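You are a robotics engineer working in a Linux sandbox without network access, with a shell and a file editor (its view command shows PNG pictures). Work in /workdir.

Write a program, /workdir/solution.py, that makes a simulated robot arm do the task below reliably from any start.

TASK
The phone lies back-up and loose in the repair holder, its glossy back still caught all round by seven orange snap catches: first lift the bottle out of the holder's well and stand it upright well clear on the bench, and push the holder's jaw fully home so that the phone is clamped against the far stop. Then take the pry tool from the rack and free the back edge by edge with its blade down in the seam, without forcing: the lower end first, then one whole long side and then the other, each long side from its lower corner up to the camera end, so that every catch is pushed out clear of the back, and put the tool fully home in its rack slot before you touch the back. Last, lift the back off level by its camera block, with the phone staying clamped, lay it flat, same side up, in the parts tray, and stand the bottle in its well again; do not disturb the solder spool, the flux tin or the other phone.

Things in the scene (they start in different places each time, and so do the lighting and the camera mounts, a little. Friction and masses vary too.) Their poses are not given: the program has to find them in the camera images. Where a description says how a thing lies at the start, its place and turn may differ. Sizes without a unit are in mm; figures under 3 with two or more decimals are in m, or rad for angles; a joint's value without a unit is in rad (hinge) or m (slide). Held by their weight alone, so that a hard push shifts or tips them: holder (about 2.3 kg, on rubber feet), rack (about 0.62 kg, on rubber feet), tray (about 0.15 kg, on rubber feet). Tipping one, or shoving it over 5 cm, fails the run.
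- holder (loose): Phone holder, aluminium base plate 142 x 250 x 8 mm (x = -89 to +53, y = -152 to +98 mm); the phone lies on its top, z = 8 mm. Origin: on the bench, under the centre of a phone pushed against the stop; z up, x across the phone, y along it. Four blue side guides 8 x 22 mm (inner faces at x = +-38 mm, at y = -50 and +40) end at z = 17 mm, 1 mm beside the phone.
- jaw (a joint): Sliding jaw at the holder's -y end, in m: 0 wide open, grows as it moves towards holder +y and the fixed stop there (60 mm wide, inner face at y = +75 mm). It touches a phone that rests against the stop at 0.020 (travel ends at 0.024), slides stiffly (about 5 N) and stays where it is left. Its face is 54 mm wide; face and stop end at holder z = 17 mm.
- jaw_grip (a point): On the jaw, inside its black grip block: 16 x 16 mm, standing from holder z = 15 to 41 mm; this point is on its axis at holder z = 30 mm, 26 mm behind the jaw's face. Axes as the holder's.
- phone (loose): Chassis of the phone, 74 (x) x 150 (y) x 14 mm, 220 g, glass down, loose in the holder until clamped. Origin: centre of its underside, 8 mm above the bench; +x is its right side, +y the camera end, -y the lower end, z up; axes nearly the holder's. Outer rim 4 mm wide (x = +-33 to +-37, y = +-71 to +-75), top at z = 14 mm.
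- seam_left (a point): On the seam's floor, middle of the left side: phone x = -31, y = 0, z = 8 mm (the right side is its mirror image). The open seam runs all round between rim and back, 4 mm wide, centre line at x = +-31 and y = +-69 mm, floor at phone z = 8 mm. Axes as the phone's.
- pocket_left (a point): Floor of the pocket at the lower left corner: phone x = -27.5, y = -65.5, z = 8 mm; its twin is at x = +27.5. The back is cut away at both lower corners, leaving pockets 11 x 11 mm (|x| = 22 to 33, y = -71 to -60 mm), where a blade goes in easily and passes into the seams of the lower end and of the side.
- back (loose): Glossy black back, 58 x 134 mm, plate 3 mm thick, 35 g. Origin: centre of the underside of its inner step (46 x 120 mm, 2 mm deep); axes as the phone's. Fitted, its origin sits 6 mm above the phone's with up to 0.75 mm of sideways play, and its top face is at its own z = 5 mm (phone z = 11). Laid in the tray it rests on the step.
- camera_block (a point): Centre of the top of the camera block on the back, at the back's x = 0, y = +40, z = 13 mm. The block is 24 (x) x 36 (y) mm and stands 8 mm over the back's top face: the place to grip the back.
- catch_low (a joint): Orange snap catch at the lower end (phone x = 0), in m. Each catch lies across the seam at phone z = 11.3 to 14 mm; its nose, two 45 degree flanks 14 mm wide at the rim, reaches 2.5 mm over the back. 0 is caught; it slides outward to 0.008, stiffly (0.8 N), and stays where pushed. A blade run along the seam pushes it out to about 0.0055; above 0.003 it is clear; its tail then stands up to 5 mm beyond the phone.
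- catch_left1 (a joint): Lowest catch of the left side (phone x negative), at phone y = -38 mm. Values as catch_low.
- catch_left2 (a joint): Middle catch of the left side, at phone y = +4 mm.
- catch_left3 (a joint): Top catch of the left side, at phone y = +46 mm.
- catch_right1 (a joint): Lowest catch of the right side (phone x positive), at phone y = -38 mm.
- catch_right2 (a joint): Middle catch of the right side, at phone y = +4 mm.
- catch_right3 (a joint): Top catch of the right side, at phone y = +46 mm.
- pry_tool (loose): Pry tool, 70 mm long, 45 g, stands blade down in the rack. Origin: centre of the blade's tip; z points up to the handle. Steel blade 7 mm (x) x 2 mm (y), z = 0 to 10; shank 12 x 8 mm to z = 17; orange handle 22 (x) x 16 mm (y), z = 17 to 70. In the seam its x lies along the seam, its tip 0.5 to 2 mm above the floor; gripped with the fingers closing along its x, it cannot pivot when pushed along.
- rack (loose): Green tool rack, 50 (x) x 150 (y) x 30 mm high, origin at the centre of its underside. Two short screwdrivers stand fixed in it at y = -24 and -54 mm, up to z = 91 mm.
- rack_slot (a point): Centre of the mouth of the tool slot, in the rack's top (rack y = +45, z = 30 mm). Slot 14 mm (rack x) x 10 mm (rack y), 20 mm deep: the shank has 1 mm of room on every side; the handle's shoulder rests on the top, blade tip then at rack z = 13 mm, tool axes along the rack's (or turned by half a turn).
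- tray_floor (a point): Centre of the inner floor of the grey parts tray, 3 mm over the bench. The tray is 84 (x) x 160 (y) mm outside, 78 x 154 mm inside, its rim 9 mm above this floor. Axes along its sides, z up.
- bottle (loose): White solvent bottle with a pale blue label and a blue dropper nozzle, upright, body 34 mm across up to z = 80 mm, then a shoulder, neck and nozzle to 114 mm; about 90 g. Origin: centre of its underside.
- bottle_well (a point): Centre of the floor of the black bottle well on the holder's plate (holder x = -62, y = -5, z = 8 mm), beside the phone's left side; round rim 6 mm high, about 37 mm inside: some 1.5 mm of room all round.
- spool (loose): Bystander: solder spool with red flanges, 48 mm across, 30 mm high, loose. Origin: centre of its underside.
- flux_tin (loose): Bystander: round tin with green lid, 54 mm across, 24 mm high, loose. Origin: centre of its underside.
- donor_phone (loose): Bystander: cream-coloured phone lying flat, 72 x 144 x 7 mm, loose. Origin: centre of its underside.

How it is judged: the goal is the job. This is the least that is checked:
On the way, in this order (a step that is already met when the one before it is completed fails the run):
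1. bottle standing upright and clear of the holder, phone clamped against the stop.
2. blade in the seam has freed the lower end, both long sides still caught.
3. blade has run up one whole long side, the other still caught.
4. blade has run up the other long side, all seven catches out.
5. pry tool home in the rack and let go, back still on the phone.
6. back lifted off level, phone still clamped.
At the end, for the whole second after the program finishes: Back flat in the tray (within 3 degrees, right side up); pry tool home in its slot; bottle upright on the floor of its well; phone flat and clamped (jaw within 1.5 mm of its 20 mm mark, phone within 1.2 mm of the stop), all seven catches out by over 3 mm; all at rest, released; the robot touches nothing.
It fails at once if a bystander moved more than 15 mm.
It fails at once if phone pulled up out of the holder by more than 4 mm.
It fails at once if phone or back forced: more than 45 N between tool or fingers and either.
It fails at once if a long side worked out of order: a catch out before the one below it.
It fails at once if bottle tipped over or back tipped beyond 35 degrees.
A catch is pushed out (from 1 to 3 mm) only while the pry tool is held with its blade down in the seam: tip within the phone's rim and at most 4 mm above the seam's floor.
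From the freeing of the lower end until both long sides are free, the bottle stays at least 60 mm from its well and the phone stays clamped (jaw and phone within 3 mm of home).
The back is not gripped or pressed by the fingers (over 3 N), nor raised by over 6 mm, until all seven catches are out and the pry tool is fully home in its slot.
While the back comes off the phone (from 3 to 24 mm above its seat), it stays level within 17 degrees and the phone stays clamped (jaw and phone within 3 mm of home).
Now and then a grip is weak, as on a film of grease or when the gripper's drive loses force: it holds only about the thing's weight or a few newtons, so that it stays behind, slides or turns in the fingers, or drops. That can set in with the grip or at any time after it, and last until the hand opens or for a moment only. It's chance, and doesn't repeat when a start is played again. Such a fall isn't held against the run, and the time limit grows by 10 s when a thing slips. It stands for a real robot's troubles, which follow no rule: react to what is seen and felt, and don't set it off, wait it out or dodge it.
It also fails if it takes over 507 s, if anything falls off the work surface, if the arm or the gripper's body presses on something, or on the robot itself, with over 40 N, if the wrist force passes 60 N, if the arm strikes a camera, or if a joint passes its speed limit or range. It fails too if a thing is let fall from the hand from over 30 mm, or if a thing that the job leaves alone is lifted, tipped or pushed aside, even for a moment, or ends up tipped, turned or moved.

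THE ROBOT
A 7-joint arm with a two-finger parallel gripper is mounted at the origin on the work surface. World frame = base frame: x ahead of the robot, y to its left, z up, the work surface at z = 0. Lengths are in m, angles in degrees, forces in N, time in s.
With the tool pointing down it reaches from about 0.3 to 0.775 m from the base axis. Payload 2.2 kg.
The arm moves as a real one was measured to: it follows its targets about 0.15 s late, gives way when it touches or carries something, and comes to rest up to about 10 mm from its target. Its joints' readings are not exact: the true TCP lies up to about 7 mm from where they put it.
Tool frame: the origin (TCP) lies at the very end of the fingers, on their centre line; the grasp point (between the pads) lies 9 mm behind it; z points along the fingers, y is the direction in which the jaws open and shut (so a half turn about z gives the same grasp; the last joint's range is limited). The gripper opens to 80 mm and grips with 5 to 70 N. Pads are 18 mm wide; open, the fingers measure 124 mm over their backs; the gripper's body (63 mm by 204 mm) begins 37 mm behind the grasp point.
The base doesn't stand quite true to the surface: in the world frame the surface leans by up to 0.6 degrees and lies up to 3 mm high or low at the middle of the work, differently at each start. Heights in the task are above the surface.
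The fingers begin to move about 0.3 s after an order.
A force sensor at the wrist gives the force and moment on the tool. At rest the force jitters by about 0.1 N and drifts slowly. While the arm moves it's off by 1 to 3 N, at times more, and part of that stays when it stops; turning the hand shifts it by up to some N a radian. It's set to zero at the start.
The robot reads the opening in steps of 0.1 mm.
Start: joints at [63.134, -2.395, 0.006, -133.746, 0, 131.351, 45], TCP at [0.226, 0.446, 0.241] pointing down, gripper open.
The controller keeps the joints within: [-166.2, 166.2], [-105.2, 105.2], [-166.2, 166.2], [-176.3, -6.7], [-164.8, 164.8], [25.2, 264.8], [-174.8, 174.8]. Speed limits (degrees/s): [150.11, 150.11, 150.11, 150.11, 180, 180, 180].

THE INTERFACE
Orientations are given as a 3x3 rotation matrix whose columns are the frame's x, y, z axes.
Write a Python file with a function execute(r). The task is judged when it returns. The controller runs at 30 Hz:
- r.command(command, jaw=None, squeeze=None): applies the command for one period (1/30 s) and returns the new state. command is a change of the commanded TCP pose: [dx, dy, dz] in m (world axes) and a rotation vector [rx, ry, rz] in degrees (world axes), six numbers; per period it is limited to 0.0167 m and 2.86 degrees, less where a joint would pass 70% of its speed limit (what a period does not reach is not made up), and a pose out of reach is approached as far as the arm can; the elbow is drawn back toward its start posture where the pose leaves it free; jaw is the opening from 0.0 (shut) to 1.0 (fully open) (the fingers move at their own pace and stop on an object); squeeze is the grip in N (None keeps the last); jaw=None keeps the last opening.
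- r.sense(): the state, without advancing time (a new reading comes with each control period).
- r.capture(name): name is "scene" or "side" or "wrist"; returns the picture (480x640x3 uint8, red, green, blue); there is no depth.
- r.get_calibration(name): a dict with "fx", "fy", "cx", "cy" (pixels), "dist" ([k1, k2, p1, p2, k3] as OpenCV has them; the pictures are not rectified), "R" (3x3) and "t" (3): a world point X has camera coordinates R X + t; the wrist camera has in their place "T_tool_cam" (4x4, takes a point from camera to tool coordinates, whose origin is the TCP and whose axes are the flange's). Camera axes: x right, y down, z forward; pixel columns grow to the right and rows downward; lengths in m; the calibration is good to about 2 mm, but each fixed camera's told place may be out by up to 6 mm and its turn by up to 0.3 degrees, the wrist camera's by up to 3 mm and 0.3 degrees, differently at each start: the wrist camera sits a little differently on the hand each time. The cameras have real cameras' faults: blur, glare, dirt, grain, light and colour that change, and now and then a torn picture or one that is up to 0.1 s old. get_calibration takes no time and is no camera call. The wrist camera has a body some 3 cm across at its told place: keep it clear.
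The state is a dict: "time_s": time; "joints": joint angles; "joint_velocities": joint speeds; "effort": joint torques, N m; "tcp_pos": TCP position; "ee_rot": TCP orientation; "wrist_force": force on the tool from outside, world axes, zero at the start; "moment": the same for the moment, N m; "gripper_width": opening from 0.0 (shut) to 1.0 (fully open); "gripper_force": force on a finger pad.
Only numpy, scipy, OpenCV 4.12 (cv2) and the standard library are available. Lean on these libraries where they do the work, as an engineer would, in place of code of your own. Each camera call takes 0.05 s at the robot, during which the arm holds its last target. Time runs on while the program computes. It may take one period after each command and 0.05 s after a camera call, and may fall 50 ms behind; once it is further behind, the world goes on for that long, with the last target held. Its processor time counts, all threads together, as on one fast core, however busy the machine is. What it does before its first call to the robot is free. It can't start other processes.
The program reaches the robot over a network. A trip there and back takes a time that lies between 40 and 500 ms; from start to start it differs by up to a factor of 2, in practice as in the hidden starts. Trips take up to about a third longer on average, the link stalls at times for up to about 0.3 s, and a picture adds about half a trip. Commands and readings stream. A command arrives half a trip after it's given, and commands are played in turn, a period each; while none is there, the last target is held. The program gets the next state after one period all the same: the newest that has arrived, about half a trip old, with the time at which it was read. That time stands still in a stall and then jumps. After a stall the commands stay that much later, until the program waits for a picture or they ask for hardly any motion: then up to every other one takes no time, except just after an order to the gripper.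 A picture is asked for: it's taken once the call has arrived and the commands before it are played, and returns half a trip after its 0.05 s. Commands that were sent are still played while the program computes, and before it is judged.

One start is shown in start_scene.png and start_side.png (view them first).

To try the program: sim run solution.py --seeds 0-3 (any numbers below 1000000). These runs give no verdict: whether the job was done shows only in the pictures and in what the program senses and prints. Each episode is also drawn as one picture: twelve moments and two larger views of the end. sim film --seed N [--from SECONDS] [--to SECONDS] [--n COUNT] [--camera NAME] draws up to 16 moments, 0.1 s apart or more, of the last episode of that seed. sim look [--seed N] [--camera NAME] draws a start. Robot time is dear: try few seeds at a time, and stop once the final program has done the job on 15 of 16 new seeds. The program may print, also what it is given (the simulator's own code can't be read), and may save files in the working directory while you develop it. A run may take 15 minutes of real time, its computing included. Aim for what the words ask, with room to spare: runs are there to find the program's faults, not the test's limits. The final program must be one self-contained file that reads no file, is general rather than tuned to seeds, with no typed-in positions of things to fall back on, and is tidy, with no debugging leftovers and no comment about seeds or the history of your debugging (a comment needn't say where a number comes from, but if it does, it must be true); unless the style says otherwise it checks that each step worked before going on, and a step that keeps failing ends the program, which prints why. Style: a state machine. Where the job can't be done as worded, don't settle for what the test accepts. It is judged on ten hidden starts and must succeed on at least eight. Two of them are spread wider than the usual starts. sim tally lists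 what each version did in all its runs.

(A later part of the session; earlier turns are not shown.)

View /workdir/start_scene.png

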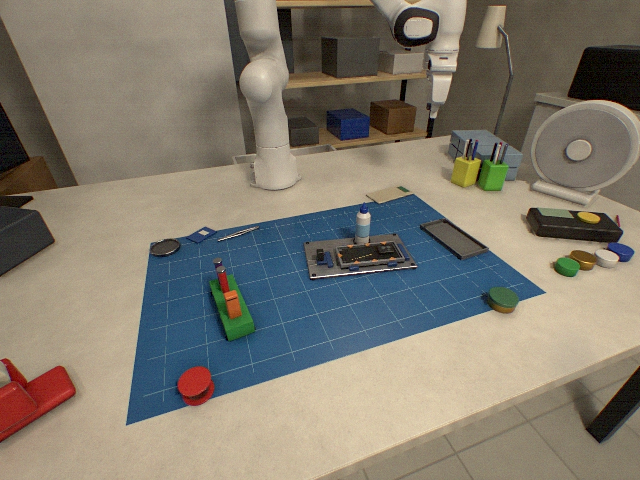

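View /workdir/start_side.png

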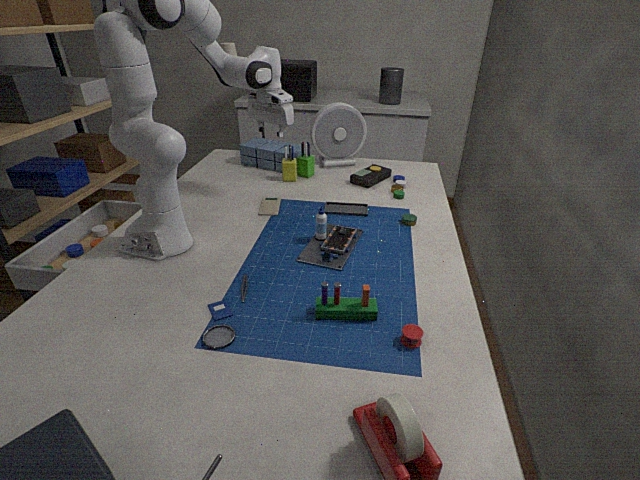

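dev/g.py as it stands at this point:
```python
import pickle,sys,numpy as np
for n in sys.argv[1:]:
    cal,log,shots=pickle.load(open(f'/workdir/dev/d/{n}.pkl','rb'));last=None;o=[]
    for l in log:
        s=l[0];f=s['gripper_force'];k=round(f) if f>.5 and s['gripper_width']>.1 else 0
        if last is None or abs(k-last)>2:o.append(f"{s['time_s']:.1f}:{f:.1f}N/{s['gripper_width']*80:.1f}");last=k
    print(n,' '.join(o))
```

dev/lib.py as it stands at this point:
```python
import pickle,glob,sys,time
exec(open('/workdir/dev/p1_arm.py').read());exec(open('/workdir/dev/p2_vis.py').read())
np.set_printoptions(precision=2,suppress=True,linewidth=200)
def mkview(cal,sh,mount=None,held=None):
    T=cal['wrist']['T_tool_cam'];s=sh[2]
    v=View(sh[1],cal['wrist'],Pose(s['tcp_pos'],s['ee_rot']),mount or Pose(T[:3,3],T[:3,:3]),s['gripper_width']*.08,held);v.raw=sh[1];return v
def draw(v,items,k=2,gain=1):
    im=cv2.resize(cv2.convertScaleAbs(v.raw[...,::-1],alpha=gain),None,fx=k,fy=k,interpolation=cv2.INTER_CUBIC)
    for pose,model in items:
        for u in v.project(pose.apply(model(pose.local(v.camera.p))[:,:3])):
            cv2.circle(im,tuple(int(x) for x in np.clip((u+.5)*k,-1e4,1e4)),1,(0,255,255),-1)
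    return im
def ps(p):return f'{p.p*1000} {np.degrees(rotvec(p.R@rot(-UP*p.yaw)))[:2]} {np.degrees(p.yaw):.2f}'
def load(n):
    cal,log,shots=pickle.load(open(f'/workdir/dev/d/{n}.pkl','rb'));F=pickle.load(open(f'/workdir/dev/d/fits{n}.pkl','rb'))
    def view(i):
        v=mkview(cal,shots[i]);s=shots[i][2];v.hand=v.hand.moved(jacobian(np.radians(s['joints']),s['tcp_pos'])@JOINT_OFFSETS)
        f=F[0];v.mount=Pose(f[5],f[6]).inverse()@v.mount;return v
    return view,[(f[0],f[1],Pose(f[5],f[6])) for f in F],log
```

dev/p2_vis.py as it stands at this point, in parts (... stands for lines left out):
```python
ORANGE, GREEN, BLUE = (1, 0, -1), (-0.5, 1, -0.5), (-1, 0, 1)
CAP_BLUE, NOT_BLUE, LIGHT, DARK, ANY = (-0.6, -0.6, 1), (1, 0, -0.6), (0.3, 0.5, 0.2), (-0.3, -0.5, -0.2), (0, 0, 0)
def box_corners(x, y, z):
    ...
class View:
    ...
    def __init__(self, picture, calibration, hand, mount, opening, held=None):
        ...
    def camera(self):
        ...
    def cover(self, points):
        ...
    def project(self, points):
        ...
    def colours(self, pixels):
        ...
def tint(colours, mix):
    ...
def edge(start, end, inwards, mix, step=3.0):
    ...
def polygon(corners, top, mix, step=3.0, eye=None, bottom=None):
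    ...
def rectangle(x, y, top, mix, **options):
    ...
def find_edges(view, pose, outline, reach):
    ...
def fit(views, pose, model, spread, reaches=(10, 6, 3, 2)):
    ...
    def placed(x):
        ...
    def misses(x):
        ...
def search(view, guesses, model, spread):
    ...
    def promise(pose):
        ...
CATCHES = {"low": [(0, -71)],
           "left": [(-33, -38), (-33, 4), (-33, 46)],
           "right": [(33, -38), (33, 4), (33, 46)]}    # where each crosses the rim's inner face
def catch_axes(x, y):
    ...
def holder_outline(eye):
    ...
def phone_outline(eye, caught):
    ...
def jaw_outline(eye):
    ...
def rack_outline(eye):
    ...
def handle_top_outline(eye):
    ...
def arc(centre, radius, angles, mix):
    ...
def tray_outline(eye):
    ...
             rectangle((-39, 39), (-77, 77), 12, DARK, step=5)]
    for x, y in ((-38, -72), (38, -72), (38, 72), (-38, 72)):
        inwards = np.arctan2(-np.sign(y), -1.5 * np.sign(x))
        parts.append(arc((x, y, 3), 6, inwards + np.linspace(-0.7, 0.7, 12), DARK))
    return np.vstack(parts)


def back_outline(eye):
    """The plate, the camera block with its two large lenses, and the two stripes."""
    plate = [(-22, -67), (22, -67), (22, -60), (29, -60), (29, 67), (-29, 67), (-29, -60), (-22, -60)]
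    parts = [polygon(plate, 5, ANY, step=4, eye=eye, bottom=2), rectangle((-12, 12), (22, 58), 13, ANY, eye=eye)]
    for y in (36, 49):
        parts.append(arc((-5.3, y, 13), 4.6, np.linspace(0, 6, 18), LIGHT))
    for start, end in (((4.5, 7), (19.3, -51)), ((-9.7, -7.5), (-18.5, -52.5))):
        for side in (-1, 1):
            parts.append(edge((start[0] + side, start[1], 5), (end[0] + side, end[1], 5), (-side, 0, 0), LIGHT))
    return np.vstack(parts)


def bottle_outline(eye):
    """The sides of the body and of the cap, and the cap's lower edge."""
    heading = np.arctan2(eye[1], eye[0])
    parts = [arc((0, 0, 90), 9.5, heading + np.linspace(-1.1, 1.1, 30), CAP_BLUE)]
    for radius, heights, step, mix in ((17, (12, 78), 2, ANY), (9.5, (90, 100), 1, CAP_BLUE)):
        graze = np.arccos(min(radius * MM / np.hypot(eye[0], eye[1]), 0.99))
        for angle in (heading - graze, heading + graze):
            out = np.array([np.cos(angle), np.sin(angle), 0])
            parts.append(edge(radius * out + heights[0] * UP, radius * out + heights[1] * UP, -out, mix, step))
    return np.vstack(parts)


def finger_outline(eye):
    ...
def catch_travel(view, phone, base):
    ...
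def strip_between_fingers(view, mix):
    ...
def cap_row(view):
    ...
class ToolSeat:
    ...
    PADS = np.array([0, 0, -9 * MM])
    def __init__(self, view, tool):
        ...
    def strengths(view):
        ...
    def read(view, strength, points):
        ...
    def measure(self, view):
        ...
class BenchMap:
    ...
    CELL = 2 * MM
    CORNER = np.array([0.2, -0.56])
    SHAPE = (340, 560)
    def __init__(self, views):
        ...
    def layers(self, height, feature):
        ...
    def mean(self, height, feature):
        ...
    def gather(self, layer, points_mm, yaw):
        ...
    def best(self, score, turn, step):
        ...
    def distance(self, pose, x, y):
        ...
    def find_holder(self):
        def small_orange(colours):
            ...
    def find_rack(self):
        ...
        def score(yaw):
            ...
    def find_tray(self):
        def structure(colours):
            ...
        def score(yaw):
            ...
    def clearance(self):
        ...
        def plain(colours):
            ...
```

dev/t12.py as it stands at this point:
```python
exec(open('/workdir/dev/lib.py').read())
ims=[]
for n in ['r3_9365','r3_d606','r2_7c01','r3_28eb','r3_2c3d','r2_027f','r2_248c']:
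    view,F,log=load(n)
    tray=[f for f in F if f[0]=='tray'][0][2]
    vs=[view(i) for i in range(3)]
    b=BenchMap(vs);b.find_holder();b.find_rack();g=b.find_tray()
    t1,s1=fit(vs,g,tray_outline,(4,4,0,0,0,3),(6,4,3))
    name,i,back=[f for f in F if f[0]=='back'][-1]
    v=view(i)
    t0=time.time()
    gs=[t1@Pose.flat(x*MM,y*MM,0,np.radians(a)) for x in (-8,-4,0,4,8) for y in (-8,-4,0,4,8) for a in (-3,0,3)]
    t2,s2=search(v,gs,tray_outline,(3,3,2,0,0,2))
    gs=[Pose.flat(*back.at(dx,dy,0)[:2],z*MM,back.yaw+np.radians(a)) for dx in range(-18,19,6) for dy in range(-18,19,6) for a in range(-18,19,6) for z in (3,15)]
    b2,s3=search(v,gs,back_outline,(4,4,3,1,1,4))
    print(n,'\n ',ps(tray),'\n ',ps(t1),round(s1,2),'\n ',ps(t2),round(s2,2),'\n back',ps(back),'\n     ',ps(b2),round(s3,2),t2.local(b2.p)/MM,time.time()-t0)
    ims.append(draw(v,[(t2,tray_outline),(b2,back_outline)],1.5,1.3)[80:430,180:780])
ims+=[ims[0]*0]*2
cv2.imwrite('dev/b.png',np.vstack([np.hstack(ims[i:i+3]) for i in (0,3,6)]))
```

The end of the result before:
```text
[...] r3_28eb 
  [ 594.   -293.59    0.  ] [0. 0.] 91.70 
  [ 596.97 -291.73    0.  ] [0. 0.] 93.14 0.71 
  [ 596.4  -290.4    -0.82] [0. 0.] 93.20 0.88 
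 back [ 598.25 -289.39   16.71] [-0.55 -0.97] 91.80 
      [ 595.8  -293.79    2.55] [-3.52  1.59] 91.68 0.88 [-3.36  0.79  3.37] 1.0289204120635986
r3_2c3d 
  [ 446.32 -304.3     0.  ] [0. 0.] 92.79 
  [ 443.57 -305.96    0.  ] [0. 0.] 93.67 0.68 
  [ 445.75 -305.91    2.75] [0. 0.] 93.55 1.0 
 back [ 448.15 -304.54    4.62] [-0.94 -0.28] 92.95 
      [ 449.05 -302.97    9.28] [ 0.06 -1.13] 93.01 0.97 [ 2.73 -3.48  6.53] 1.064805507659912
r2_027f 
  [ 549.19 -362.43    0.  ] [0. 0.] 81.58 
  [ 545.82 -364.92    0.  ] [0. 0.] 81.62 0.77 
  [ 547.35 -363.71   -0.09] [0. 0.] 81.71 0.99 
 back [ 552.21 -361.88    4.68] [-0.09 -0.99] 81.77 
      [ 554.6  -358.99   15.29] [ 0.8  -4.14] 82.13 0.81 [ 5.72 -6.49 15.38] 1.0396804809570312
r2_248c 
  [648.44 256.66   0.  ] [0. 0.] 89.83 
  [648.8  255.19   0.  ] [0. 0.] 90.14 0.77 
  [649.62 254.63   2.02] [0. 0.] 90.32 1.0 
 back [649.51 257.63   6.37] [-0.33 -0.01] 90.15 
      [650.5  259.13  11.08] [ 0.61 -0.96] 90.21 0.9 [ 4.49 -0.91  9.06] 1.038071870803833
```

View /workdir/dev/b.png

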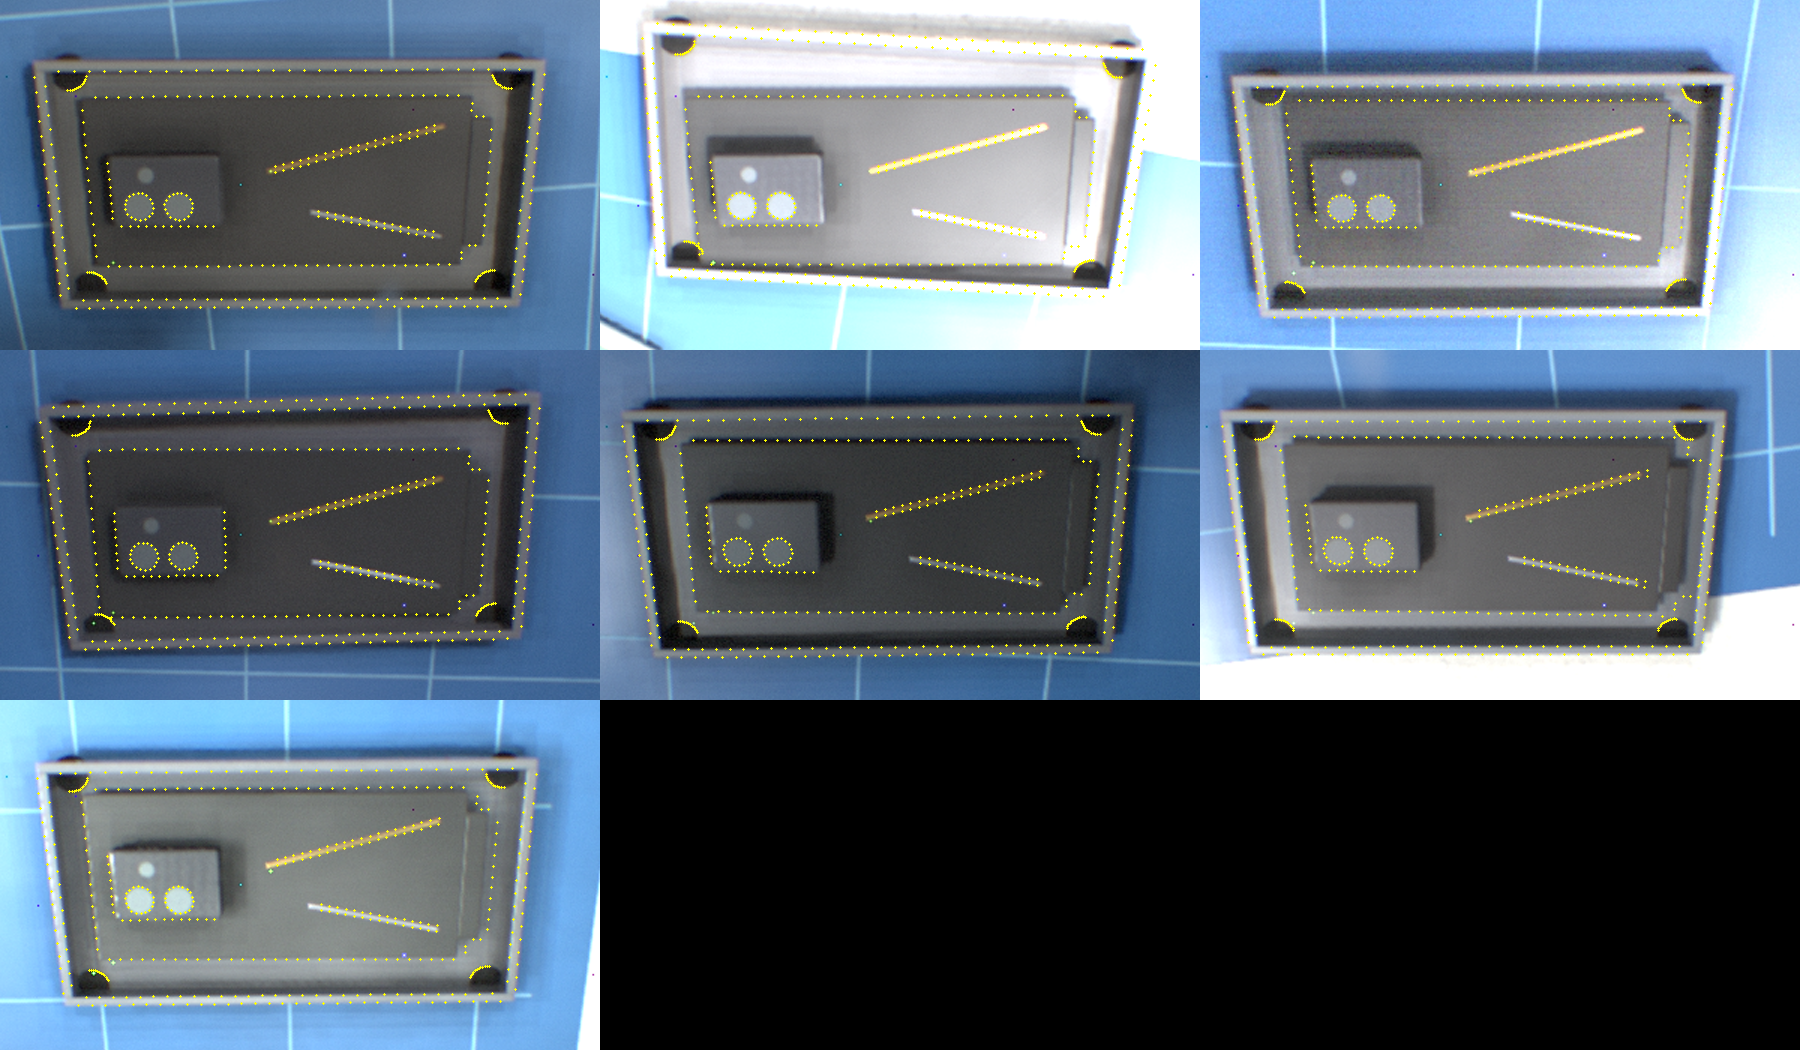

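```bash
cd /workdir; python3 - <<'E'
s=open('dev/p2_vis.py').read()
a=s.index('def back_outline');b=s.index('def bottle_outline')
s=s[:a]+'''def back_outline(eye):
    """The lenses and the two stripes; the black plate's own edges are lost in its shadow."""
    parts = [arc((x, y, 13), radius, np.linspace(0, 6, round(4 * radius)), LIGHT)
             for x, y, radius in ((-5.3, 36, 4.8), (-5.3, 49, 4.8), (5.5, 46, 2.7))]
    for start, end in np.array([[(4.4, 7.5, 5), (19.4, -51.5, 5)], [(-9.7, -7.5, 5), (-18.5, -52.5, 5)]]):
        along = (end - start) / np.linalg.norm(end - start)
        across = np.cross(UP, along)
        for side in (-across, across):
            parts.append(edge(start + side, end + side, -side, LIGHT))
        for tip, inwards in ((start, along), (end, -along)):
            parts.append(edge(tip - across, tip + across, inwards, LIGHT, 0.5))
    return np.vstack(parts)


'''+s[b:]
open('dev/p2_vis.py','w').write(s)
E
sed -i 's/(4,4,3,1,1,4))/(4,4,3,1,1,4));b3,s4=fit([v],Pose.flat(*b2.p[:2],t2.p[2]+3*MM,b2.yaw),back_outline,(4,4,0,0,0,4));print("  flat",t2.local(b3.p)\/MM,s4)/; s/1.5,1.3)\[80:430,180:780\]/2,1.3)[160:520,300:920]/' dev/t12.py; python3 dev/t12.py | grep -E "flat|\] [0-9.-]+ [0-9.]+ \["
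```

View /workdir/dev/b.png

```text
  flat [1.16 0.53 3.  ] 0.9777777777777777
      [403.37 150.01   3.97] [-0.19 -0.56] 86.38 0.97 [0.77 0.67 1.7 ] 0.7890636920928955
  flat [-6.33  0.84  3.  ] 0.9925925925925926
      [449.94 373.68   3.02] [ 0.51 -2.17] 101.11 1.0 [-6.57  0.84  2.23] 0.7934608459472656
  flat [ 4.56 -1.73  3.  ] 0.9851851851851852
      [425.89 208.07   0.71] [ 0.15 -1.97] 93.25 0.97 [ 4.18 -1.65  1.74] 0.8349828720092773
  flat [-3.    0.75  3.  ] 1.0
      [ 595.74 -293.71    1.23] [-0.06 -0.48] 91.97 1.0 [-3.28  0.85  2.05] 0.8510229587554932
  flat [ 1.62 -2.58  3.  ] 1.0
      [ 448.21 -304.6     4.24] [-0.08 -2.13] 93.44 1.0 [ 1.16 -2.54  1.49] 0.8245277404785156
  flat [ 1.97 -4.09  3.  ] 1.0
      [ 551.55 -362.76    1.46] [-0.29 -1.88] 82.13 0.97 [ 1.55 -4.02  1.54] 0.866450309753418
  flat [2.64 0.42 3.  ] 0.9925925925925926
      [649.07 256.83   3.46] [ 0.07 -1.71] 90.64 0.99 [2.2  0.53 1.45] 0.7962925434112549
```

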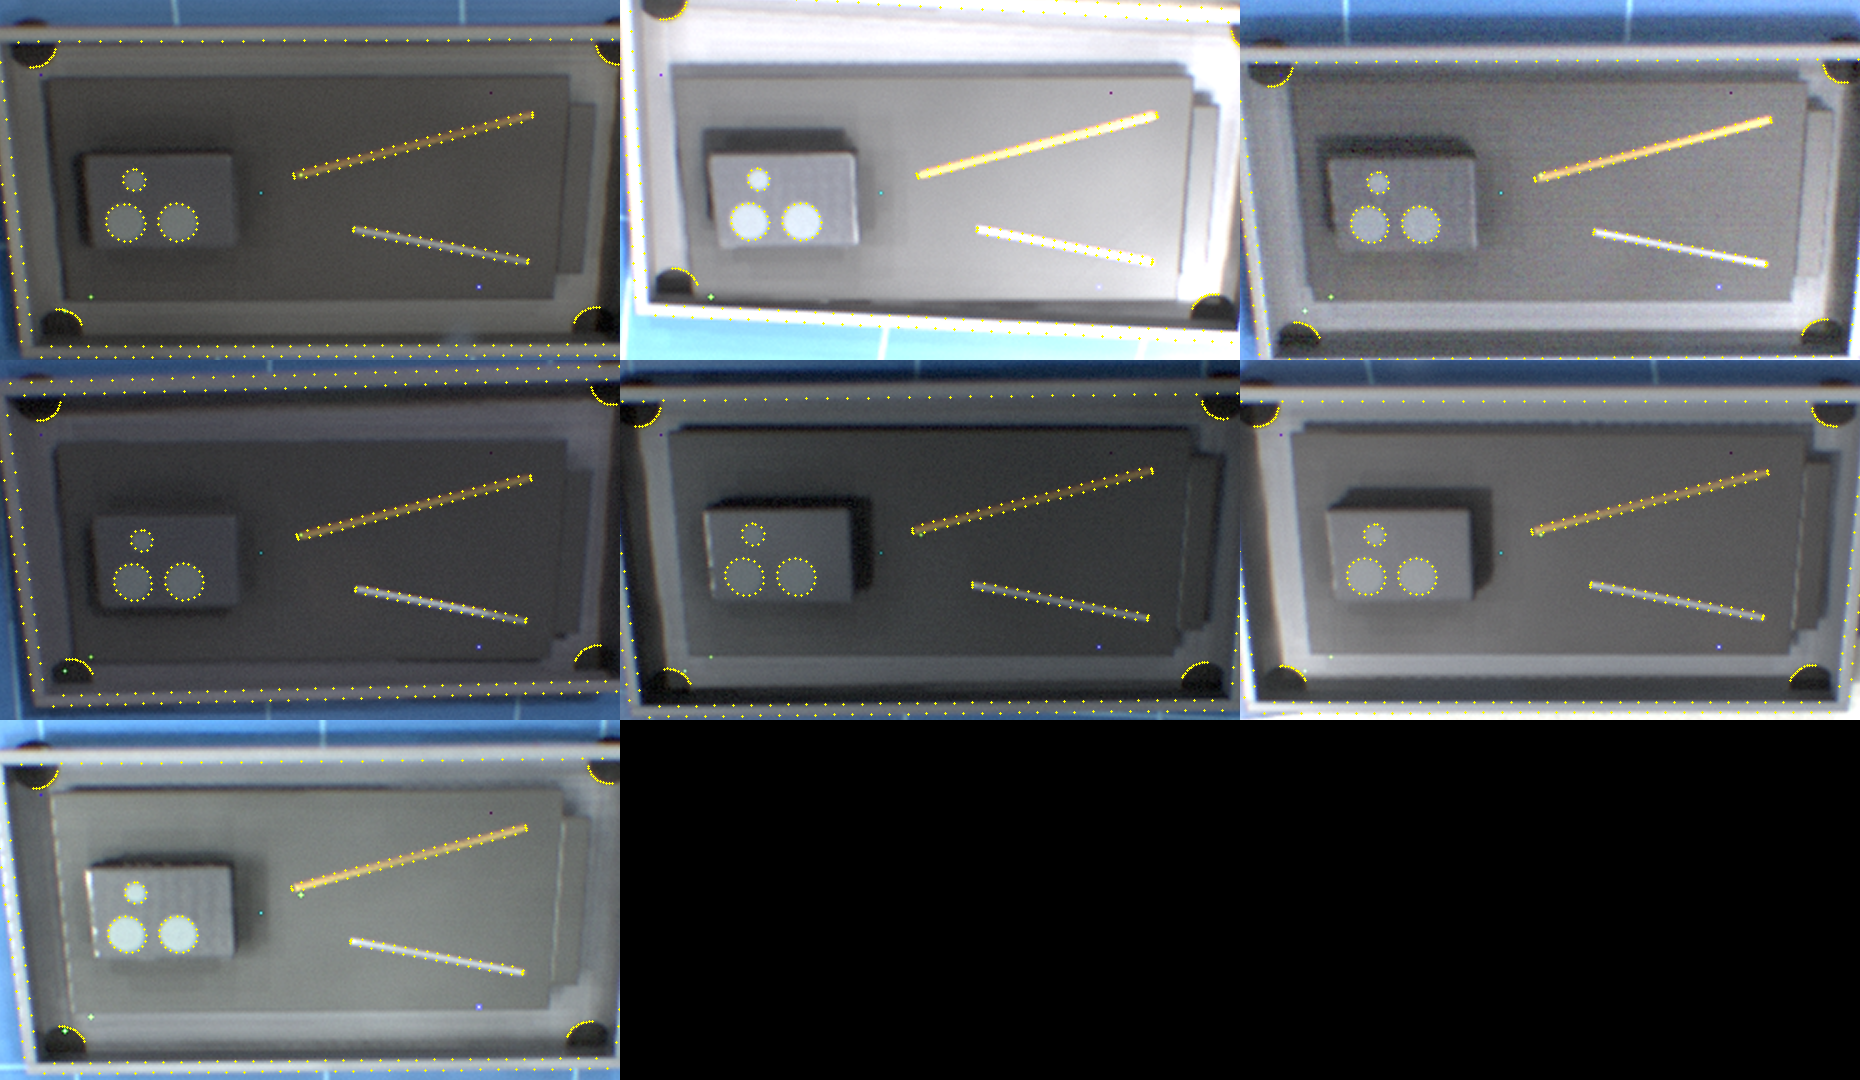

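```bash
cd /workdir; cat > dev/t13.py <<'E'
exec(open('/workdir/dev/lib.py').read())
for n in ['r3_2c3d','r3_9365','r3_28eb','r3_d606','r2_7c01','r2_027f','r2_248c','r2_8261']:
    view,F,log=load(n)
    H=[f for f in F if f[0]=='holder'][3:]
    print(n)
    for k,(name,i,h) in enumerate(H):
        v=view(i);out=[]
        for sp in ((3,3,3,0,0,1),(3,3,3,.3,0,1)):
            h2,s=fit([v],Pose.flat(*h.p,h.yaw),holder_outline,sp,(14,8,4,2))
            un=list(CATCHES) if k==0 else []
            p,s2=fit([v],h2.shifted(0,0,8),lambda e:phone_outline(e,un),(1,4,0,0,0,.4),(4,3,2))
            j,s3=fit([v],h2.shifted(0,-75,0),jaw_outline,(.3,5,0,0,0,0),(14,8,4,2))
            out+=[h2.p[2]/MM,np.degrees(h2.R[2,1]),h2.local(p.p)[1]/MM,h2.local(j.p)[1]/MM]
        print('   ',np.array(out))
E
python3 dev/t13.py; grep -E "TAG|touch" dev/r3.txt | awk '{printf "%s ", $0; if (NR%7==0) print ""}' | sed -E 's/ +/ /g'; python3 dev/g.py r1_311b r2_027f r2_248c r2_7c01 r2_8261 r3_28eb r3_2c3d r3_9365 r3_d606 | cut -c1-220; grep -h failed dev/r[123].txt
```

```text
r3_2c3d
    [  2.08   0.     0.22 -74.97   2.14   0.1    0.32 -74.88]
    [  2.18   0.     0.16 -74.98   2.18  -0.     0.16 -74.98]
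    [  2.12   0.     0.17 -74.92   2.16   0.06   0.23 -74.85]
r3_9365
    [  0.5    0.     0.87 -73.59   0.35  -0.4    0.42 -73.99]
    [  0.28   0.     0.74 -73.67   0.12  -0.59   0.14 -74.24]
    [  0.61   0.     0.8  -73.51   0.5   -0.37   0.44 -73.85]
r3_28eb
    [ -1.45   0.     0.46 -73.85  -1.45   0.     0.46 -73.85]
    [ -1.46   0.     0.41 -73.85  -1.44   0.04   0.45 -73.82]
    [ -1.52   0.     0.38 -73.89  -1.56  -0.09   0.3  -73.97]
r3_d606
    [  2.67   0.     0.34 -73.98   2.63  -0.04   0.3  -74.02]
    [  2.57   0.     0.41 -74.04   2.39  -0.65  -0.19 -74.64]
    [  2.41   0.     0.43 -74.05   2.23  -0.68  -0.22 -74.68]
r2_7c01
    [  0.48   0.     0.06 -74.54   0.41  -0.14  -0.08 -74.67]
    [  0.1    0.     0.19 -74.29  -0.31  -0.4   -0.42 -74.81]
    [ -0.1    0.     0.03 -74.65  -0.23  -0.26  -0.2  -74.87]
    [  0.02   0.     0.08 -74.46  -0.07  -0.21  -0.12 -74.61]
    [ -0.19   0.     0.01 -74.76  -0.22  -0.14  -0.08 -74.83]
    [ -0.05   0.     0.06 -74.49  -0.13  -0.17  -0.09 -74.62]
    [ -0.08   0.     0.03 -74.65  -0.18  -0.25  -0.19 -74.83]
    [  0.36   0.     0.1  -74.52   0.32  -0.09   0.01 -74.61]
    [  0.57   0.     0.04 -74.6    0.55  -0.04   0.01 -74.63]
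r2_027f
    [  0.5    0.     0.26 -74.48   0.52   0.04   0.31 -74.43]
    [ -0.88   0.     0.26 -74.18  -1.18  -0.34  -0.34 -74.71]
    [ -0.     0.     0.68 -74.15   0.12   0.24   0.93 -73.96]
    [ -0.13   0.     0.67 -74.06  -0.04   0.22   0.87 -73.9 ]
    [ -0.14   0.     0.64 -74.15   0.02   0.27   0.97 -73.89]
    [ -0.1    0.     0.65 -74.19   0.06   0.24   0.93 -73.97]
    [ -0.11   0.     0.65 -74.15   0.05   0.26   0.92 -73.9 ]
    [  0.26   0.     0.12 -74.65   0.05  -0.32  -0.2  -74.99]
    [  0.39   0.     0.12 -74.53   0.41   0.05   0.17 -74.48]
r2_248c
    [  4.09   0.     0.23 -74.1    4.15   0.12   0.38 -73.96]
    [  3.18   0.     0.66 -73.8    2.99  -0.19   0.36 -74.06]
    [  2.89   0.     0.21 -74.17   3.31   0.45   0.69 -73.39]
    [  3.04   0.     0.41 -73.83   3.42   0.39   0.79 -73.27]
    [  3.81   0.     1.11 -73.32   3.56   0.34   1.02 -73.3 ]
    [  3.19   0.     0.45 -73.93   3.35   0.28   0.71 -73.63]
    [  3.12   0.     0.4  -73.85   3.28   0.25   0.66 -73.5 ]
    [  3.76   0.     0.13 -74.26   3.77   0.03   0.16 -74.23]
    [  3.86   0.     0.14 -74.3    3.92   0.12   0.26 -74.2 ]
r2_8261
    [ -0.48   0.     0.11 -74.16  -0.26   0.31   0.52 -73.77]
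    [ -1.45   0.     0.53 -74.03  -1.46  -0.     0.52 -74.04]
    [ -0.05   0.     0.67 -72.67  -0.81   0.69   1.03 -73.3 ]
    [ -0.53   0.     0.74 -73.1   -0.82   0.53   0.93 -73.18]
    [ -0.62   0.     0.69 -73.47  -0.93   0.49   0.85 -73.54]
    [ -0.45   0.     0.76 -73.04  -0.79   0.49   0.91 -73.24]
    [ -0.22   0.     0.73 -72.74  -0.21   0.02   0.74 -72.73]
    [ -0.14   0.     0.71 -72.73  -0.81   0.5    0.91 -73.32]
 TAG 2c3d 90.2 touch [-0.37 0.2 0.55] [-0.89 0.06 3.88] 98.0 touch [-0.24 -0.17 0.2 ] [-0.47 0.21 3.64] 124.5 touch [-0.41 -0.25 -0.28] [-0.68 -0.22 3.17] 133.4 touch [-0.44 0.09 0.62] [-1.01 -0.17 3.69] 165.4 touch [-0.1 -0.39 -0.63] [-0.41 -0.08 3.21] 174.1 touch [-0.15 0.02 0.21] [-0.68 0.37 3.64] 
 TAG 9365 117.5 touch [-0.5 0.05 1.02] [-0.67 -0.04 3.99] 125.2 touch [-0.09 0.17 1.35] [-0.94 0.01 4.5 ] 153.0 touch [-0.55 -0.23 0.27] [-0.44 -0.03 3.25] 160.4 touch [-0.24 0.19 0.99] [-0.91 0.09 4.42] 193.9 touch [-0.43 -0.18 0.51] [-0.38 -0.05 3.36] 202.7 touch [-0.35 -0.03 1.34] [-1.04 -0.23 4.99] 
 TAG 28eb 120.7 touch [-0.19 0.17 0.28] [-0.87 -0.2 3.73] 127.4 touch [0.11 0.05 0.44] [-0.78 0.07 4.37] 154.8 touch [-0.28 -0.35 -0.04] [-0.56 -0.24 3.24] 163.8 touch [-0.21 0.01 0.3 ] [-1. 0.01 3.93] 192.8 touch [ 0.03 -0.41 0.13] [-0.64 -0.25 4.08] 201.6 touch [ 0.08 -0.08 0.47] [-1.15 -0.27 4.43] 
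 TAG d606 99.2 touch [ 0.22 0.27 -0.01] [-0.97 -0.05 4.28] 107.1 touch [ 0.61 0.19 -0.24] [-1.02 0.09 4.54] 137.9 touch [-0.08 -0.14 -0.53] [-0.64 0.01 3.36] 147.0 touch [ 0.2 -0.1 0.04] [-0.77 -0.03 4.15] 178.2 touch [-0.11 -0.01 -0.75] [-0.51 -0.28 2.77] 187.2 touch [ 0.46 -0.02 -0.23] [-0.9 -0.15 4.08] 
r1_311b 0.0:0.0N/80.0 25.8:35.0N/32.6 26.0:25.1N/32.6 26.0:22.0N/32.8 39.9:0.0N/34.1 72.9:50.1N/21.6 182.3:40.0N/21.6 182.6:0.0N/22.1 208.2:30.1N/35.2 210.1:6.1N/35.6 211.1:0.0N/30.6
r2_027f 0.0:0.0N/80.0 26.7:35.0N/32.6 38.3:40.0N/32.5 38.6:2.2N/33.2 76.6:50.0N/21.6 199.0:40.0N/21.6 199.3:0.0N/22.1 218.0:30.0N/35.2 230.3:40.0N/34.9 230.6:2.6N/35.8 230.6:0.0N/37.7 257.5:35.1N/32.5 272.9:40.0N/32.3 27
r2_248c 0.0:0.0N/80.0 25.4:35.0N/32.6 25.6:30.1N/32.6 36.3:0.3N/33.5 73.7:50.0N/21.6 193.3:40.0N/21.6 193.6:15.0N/21.8 193.6:0.0N/23.9 212.3:30.0N/35.2 217.6:26.6N/35.2 223.4:11.8N/35.6 223.5:0.0N/37.7 245.8:35.0N/32.5 2
r2_7c01 0.0:0.0N/80.0 27.1:35.1N/32.6 39.3:40.0N/32.5 39.6:0.3N/33.7 78.2:3.4N/21.8 78.3:49.9N/21.6 205.8:39.9N/21.6 206.2:0.0N/23.3 227.0:30.0N/35.3 237.3:40.0N/35.2 237.6:9.8N/35.6 237.7:0.0N/37.3 260.3:35.1N/32.6 264.
r2_8261 0.0:0.0N/80.0 23.5:35.0N/32.5 36.0:40.0N/32.3 36.3:0.2N/33.5 73.5:49.9N/21.6
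r3_28eb 0.0:0.0N/80.0 25.3:35.1N/32.6 36.5:40.0N/32.3 36.8:9.0N/32.8 36.9:0.0N/35.8 74.1:50.0N/21.6 74.3:21.1N/21.8 74.4:8.9N/21.8 74.4:4.4N/21.8 74.9:50.0N/21.6 75.1:40.0N/21.6 75.4:0.0N/22.4 87.9:49.9N/21.6 88.0:37.5N/
r3_2c3d 0.0:0.0N/80.0 24.3:35.1N/32.6 36.2:40.0N/32.3 36.5:2.9N/33.1 36.6:0.0N/35.2 72.7:50.0N/21.6 211.4:39.9N/21.6 211.7:15.1N/21.8 211.7:0.0N/22.8 230.6:24.3N/35.3 230.7:30.0N/35.2 230.8:16.8N/35.5 230.9:7.1N/35.6 230
r3_9365 0.0:0.0N/80.0 26.8:35.0N/32.6 41.8:40.0N/32.3 42.0:3.0N/33.2 42.1:0.0N/35.8 83.8:50.0N/21.6 84.0:21.1N/21.8 84.1:6.7N/21.8 84.1:3.6N/21.9 85.2:0.1N/21.9 100.3:50.1N/21.6 245.0:40.0N/21.6 245.3:0.0N/22.4 267.9:30.
r3_d606 0.0:0.0N/80.0 26.7:35.0N/32.3 39.8:40.0N/32.3 40.0:19.3N/32.5 40.1:0.0N/34.4 80.3:50.0N/21.6 225.1:40.0N/21.6 225.4:0.0N/22.1 243.5:2.5N/46.1 243.8:0.2N/46.1 244.9:30.0N/35.2 255.4:40.0N/35.0 255.7:0.0N/36.2 284.
     117.1 s  free_edge failed: the blade stopped at the wrong height
     132.1 s  free_edge failed: the blade stopped at the wrong height
     148.4 s  free_edge failed: the blade stopped at the wrong height
     164.8 s  free_edge failed: the blade stopped at the wrong height
     181.1 s  free_edge failed: the blade stopped at the wrong height
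     264.2 s  seat_bottle failed: the grip went weak
     231.2 s  lift_back failed: the grip went weak
     248.8 s  lift_back failed: the grip went weak
      84.4 s  take_tool failed: the grip went weak
      74.7 s  take_tool failed: the grip went weak
      88.4 s  take_tool failed: the grip went weak
     258.6 s  lift_back failed: the grip went weak
```

```bash
cd /workdir; cat > dev/t14.py <<'E'
exec(open('/workdir/dev/lib.py').read())
for n in ['r3_2c3d','r3_9365','r3_28eb','r2_8261']:
    view,F,log=load(n)
    h=[f for f in F if f[0]=='holder'][2][2]
    L=[l[0] for l in log if 44<l[0]['time_s']<68 and l[0]['gripper_width']<.02]
    y=np.array([h.local(s['tcp_pos']+(jacobian(np.radians(s['joints']),s['tcp_pos'])@JOINT_OFFSETS)[:3])[1]/MM for s in L]);f=np.array([-s['wrist_force']@h.R[:,1] for s in L])
    k=f.argmax();print(n);print(np.round(y[k-90:k+40:5],1));print(np.round(f[k-90:k+40:5],1))
E
python3 dev/t14.py
```

```text
r3_2c3d
[-128.4 -127.8 -127.4 -126.7 -126.1 -125.4 -124.8 -124.1 -123.6 -123.6 -123.6 -123.6 -123.5 -123.5 -123.5 -123.4 -123.4 -123.4 -123.4 -123.4 -124.1 -125.2 -129.7 -131.6 -131.  -131.5]
[ 5.6  5.7  5.8  5.6  5.6  5.6  5.7  5.8  6.3  6.5  7.1  7.5  8.   8.4  9.   9.6  9.5  9.5  9.6  9.6  2.2  0.1  0.2  0.3  0.1 -0.1]
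r3_9365
[-127.  -126.6 -126.1 -125.4 -124.7 -124.  -123.4 -123.2 -122.9 -122.1 -122.  -122.  -122.  -121.9 -121.9 -121.9 -121.8 -121.8 -121.7 -121.8 -121.8 -121.7 -122.3 -123.2 -127.8 -130.1]
[ 5.4  5.4  5.6  5.7  5.6  5.4  5.5  6.   6.1  6.1  7.   7.3  7.8  8.3  8.8  9.4  9.9 10.3 10.4 10.3 10.4 10.4  4.4  0.2  0.3  0.6]
r3_28eb
[-129.  -127.3 -126.8 -126.4 -125.7 -125.1 -124.4 -124.2 -124.  -123.3 -123.1 -123.  -123.  -123.  -122.9 -122.9 -122.9 -122.9 -122.9 -122.9 -122.9 -123.5 -124.7 -128.8 -130.9 -130.1]
[ 4.9  5.   5.1  5.2  4.9  5.   5.2  5.6  5.8  5.9  6.5  6.8  7.3  7.8  8.3  8.7  9.3  9.4  9.4  9.2  9.3  2.  -0.5  0.1  0.  -0.4]
r2_8261
[-127.9 -127.5 -126.7 -126.  -125.4 -124.8 -124.3 -124.2 -124.2 -124.1 -124.1 -124.1 -124.  -124.  -124.  -124.  -124.  -124.  -124.  -124.9 -126.8 -131.7 -131.7 -131.6 -132.2 -131.6]
[ 5.7  5.6  5.9  5.9  5.6  5.8  6.4  6.5  7.   7.5  7.9  8.5  8.9  9.3  9.6  9.7  9.7  9.7  9.8  0.1 -0.4  0.1 -0.4 -0.3  0.2 -0.4]
```

```bash
cd /workdir; cat > dev/t15.py <<'E'
import pickle,sys,numpy as np
for n in sys.argv[1:]:
    cal,log,shots=pickle.load(open(f'/workdir/dev/d/{n}.pkl','rb'))
    t=np.array([l[0]['time_s'] for l in log]);g=np.array([l[0]['gripper_force'] for l in log]);w=np.array([l[0]['gripper_width']*80 for l in log])
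    on=np.flatnonzero(np.diff((g>.8).astype(int)));print(n)
    for a,b in zip(on[::2],on[1::2]):
        s=g[a+3:b-12]
        if len(s)<3: print('   short',round(t[a],1),g[a+1:b+1].round(1));continue
        k=np.flatnonzero(s<.97*s.max())
        print(f'   {t[a]:.1f}-{t[b]:.1f} w {w[a+3]:.1f}..{w[b-13]:.1f} max {s.max():.1f} med {np.median(s):.1f} min {s.min():.1f}', f'low from +{t[a+3+k[0]]-t[a]:.1f} to +{t[a+3+k[-1]]-t[a]:.1f}' if len(k) else '')
E
python3 dev/t15.py r1_311b r2_027f r2_248c r2_7c01 r2_8261 r3_28eb r3_2c3d r3_9365 r3_d606
```

```text
r1_311b
   25.8-39.8 w 32.5..32.9 max 35.0 med 21.1 min 21.1 low from +0.2 to +13.6
   49.9-54.3 w 0.4..0.4 max 6.6 med 3.7 min 1.1 low from +0.1 to +4.0
   short 55.1 [1.1 1.5]
   72.8-182.6 w 21.6..21.6 max 50.0 med 50.0 min 50.0 
   short 203.3 [1.4]
   203.4-204.7 w 46.1..46.1 max 1.8 med 1.8 min 0.9 low from +0.1 to +0.4
   208.2-211.1 w 35.2..35.6 max 30.0 med 30.0 min 6.0 low from +1.9 to +2.4
r2_027f
   26.7-38.6 w 32.5..32.5 max 35.0 med 35.0 min 35.0 
   53.7-58.8 w 0.4..0.4 max 4.6 med 2.7 min 0.9 low from +0.1 to +4.2
   76.6-199.3 w 21.6..21.6 max 50.0 med 50.0 min 50.0 
   215.5-216.9 w 46.1..46.1 max 2.0 med 1.8 min 0.9 low from +0.1 to +0.6
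   218.0-230.6 w 35.2..35.2 max 30.0 med 30.0 min 30.0 
   257.5-273.2 w 32.3..32.3 max 35.0 med 35.0 min 35.0 
r2_248c
   25.4-36.3 w 32.5..32.8 max 35.0 med 29.1 min 29.1 low from +0.2 to +10.4
   52.3-56.8 w 0.4..0.4 max 4.7 med 2.8 min 1.1 low from +0.1 to +3.6
   73.6-193.6 w 21.6..21.6 max 50.0 med 50.0 min 50.0 
   209.9-211.2 w 46.1..46.1 max 2.0 med 1.7 min 0.9 low from +0.1 to +0.8
   212.2-223.4 w 35.2..35.5 max 30.0 med 26.0 min 25.6 low from +5.4 to +10.8
   245.8-260.6 w 32.5..32.5 max 35.0 med 35.0 min 35.0 
r2_7c01
   27.0-39.5 w 32.6..32.6 max 35.0 med 35.0 min 35.0 
   short 54.6 [1.5]
   54.7-59.6 w 0.4..0.4 max 4.5 med 2.6 min 0.9 low from +0.1 to +4.0
   78.2-206.1 w 21.6..21.6 max 50.0 med 49.9 min 49.9 
   short 224.4 [1.1]
   224.7-225.9 w 46.1..46.1 max 1.9 med 1.8 min 1.1 low from +0.1 to +0.7
   226.9-237.6 w 35.3..35.3 max 30.0 med 30.0 min 30.0 
   260.3-267.8 w 32.5..32.9 max 35.0 med 17.5 min 17.5 low from +3.9 to +7.1
   280.0-297.1 w 32.5..32.5 max 35.0 med 35.0 min 35.0 
r2_8261
   23.5-36.3 w 32.5..32.5 max 35.0 med 35.0 min 35.0 
   51.6-56.7 w 0.4..0.4 max 4.5 med 2.6 min 1.1 low from +0.1 to +4.2
r3_28eb
   25.3-36.8 w 32.5..32.5 max 35.0 med 35.0 min 35.0 
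   short 51.9 [1.3]
   52.0-56.9 w 0.4..0.4 max 4.5 med 2.5 min 1.0 low from +0.1 to +3.9
   74.1-75.3 w 21.6..21.9 max 50.0 med 4.0 min 4.0 low from +0.2 to +0.8
   87.8-89.1 w 21.6..21.9 max 49.9 med 1.4 min 1.4 low from +0.2 to +0.8
   102.1-237.3 w 21.6..21.6 max 49.9 med 49.9 min 49.8 
   short 254.7 [1.3]
   254.7-256.0 w 46.1..46.1 max 1.8 med 1.8 min 0.9 low from +0.1 to +0.4
   257.1-261.2 w 35.2..35.6 max 30.0 med 8.9 min 8.9 low from +1.5 to +3.7
   273.9-275.2 w 46.1..46.1 max 1.8 med 1.7 min 0.9 low from +0.1 to +0.5
   276.2-287.9 w 35.2..35.2 max 30.0 med 30.0 min 30.0 
   314.9-329.8 w 32.5..32.5 max 35.0 med 35.0 min 35.0 
r3_2c3d
   24.2-36.5 w 32.5..32.5 max 35.0 med 35.0 min 35.0 
   short 51.6 [1.3]
   short 51.6 [0.8 0.8]
   51.7-56.3 w 0.4..0.4 max 4.3 med 2.6 min 1.3 low from +0.1 to +3.6
   72.6-211.7 w 21.6..21.6 max 50.0 med 50.0 min 49.9 
   short 228.3 [0.9]
   228.4-229.6 w 46.1..46.1 max 1.6 med 1.5 min 1.0 low from +0.1 to +0.3
   230.6-231.9 w 35.2..35.8 max 30.0 med 1.0 min 1.0 low from +0.2 to +0.9
   232.0-232.8 w 35.8..35.8 max 1.0 med 1.0 min 1.0 
   short 232.8 [0.9 1.  1.  1. ]
   245.6-247.1 w 46.1..46.1 max 2.2 med 1.8 min 0.9 low from +0.1 to +0.7
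   248.1-250.5 w 35.2..35.6 max 30.0 med 7.7 min 7.3 low from +0.2 to +1.9
   262.6-263.9 w 46.1..46.1 max 1.7 med 1.6 min 0.9 low from +0.1 to +0.4
   265.0-276.1 w 35.2..35.2 max 30.0 med 30.0 min 30.0 
   298.0-313.1 w 32.5..32.5 max 35.0 med 35.0 min 35.0 
r3_9365
   26.8-42.0 w 32.5..32.5 max 35.0 med 35.0 min 35.0 
   58.2-63.6 w 0.4..0.4 max 4.9 med 2.5 min 0.8 low from +0.1 to +4.5
   83.8-85.2 w 21.6..21.9 max 50.0 med 3.0 min 3.0 low from +0.2 to +0.9
   100.3-245.3 w 21.6..21.6 max 50.0 med 50.0 min 50.0 
   short 265.3 [1.2]
   265.4-266.8 w 46.1..46.1 max 2.0 med 2.0 min 0.9 low from +0.1 to +0.5
   267.9-277.9 w 35.3..35.3 max 30.0 med 30.0 min 30.0 
   302.6-320.9 w 32.5..32.5 max 35.0 med 35.0 min 35.0 
r3_d606
   26.7-40.0 w 32.3..32.3 max 35.0 med 35.0 min 35.0 
   55.3-60.2 w 0.4..0.4 max 4.9 med 2.8 min 1.2 low from +0.1 to +4.1
   80.3-225.4 w 21.6..21.6 max 50.0 med 50.0 min 50.0 
   242.3-243.7 w 46.1..46.1 max 2.2 med 1.8 min 0.9 low from +0.1 to +0.6
   244.8-255.6 w 35.2..35.2 max 30.0 med 30.0 min 30.0 
   284.1-301.5 w 32.5..32.5 max 35.0 med 35.0 min 35.0
```

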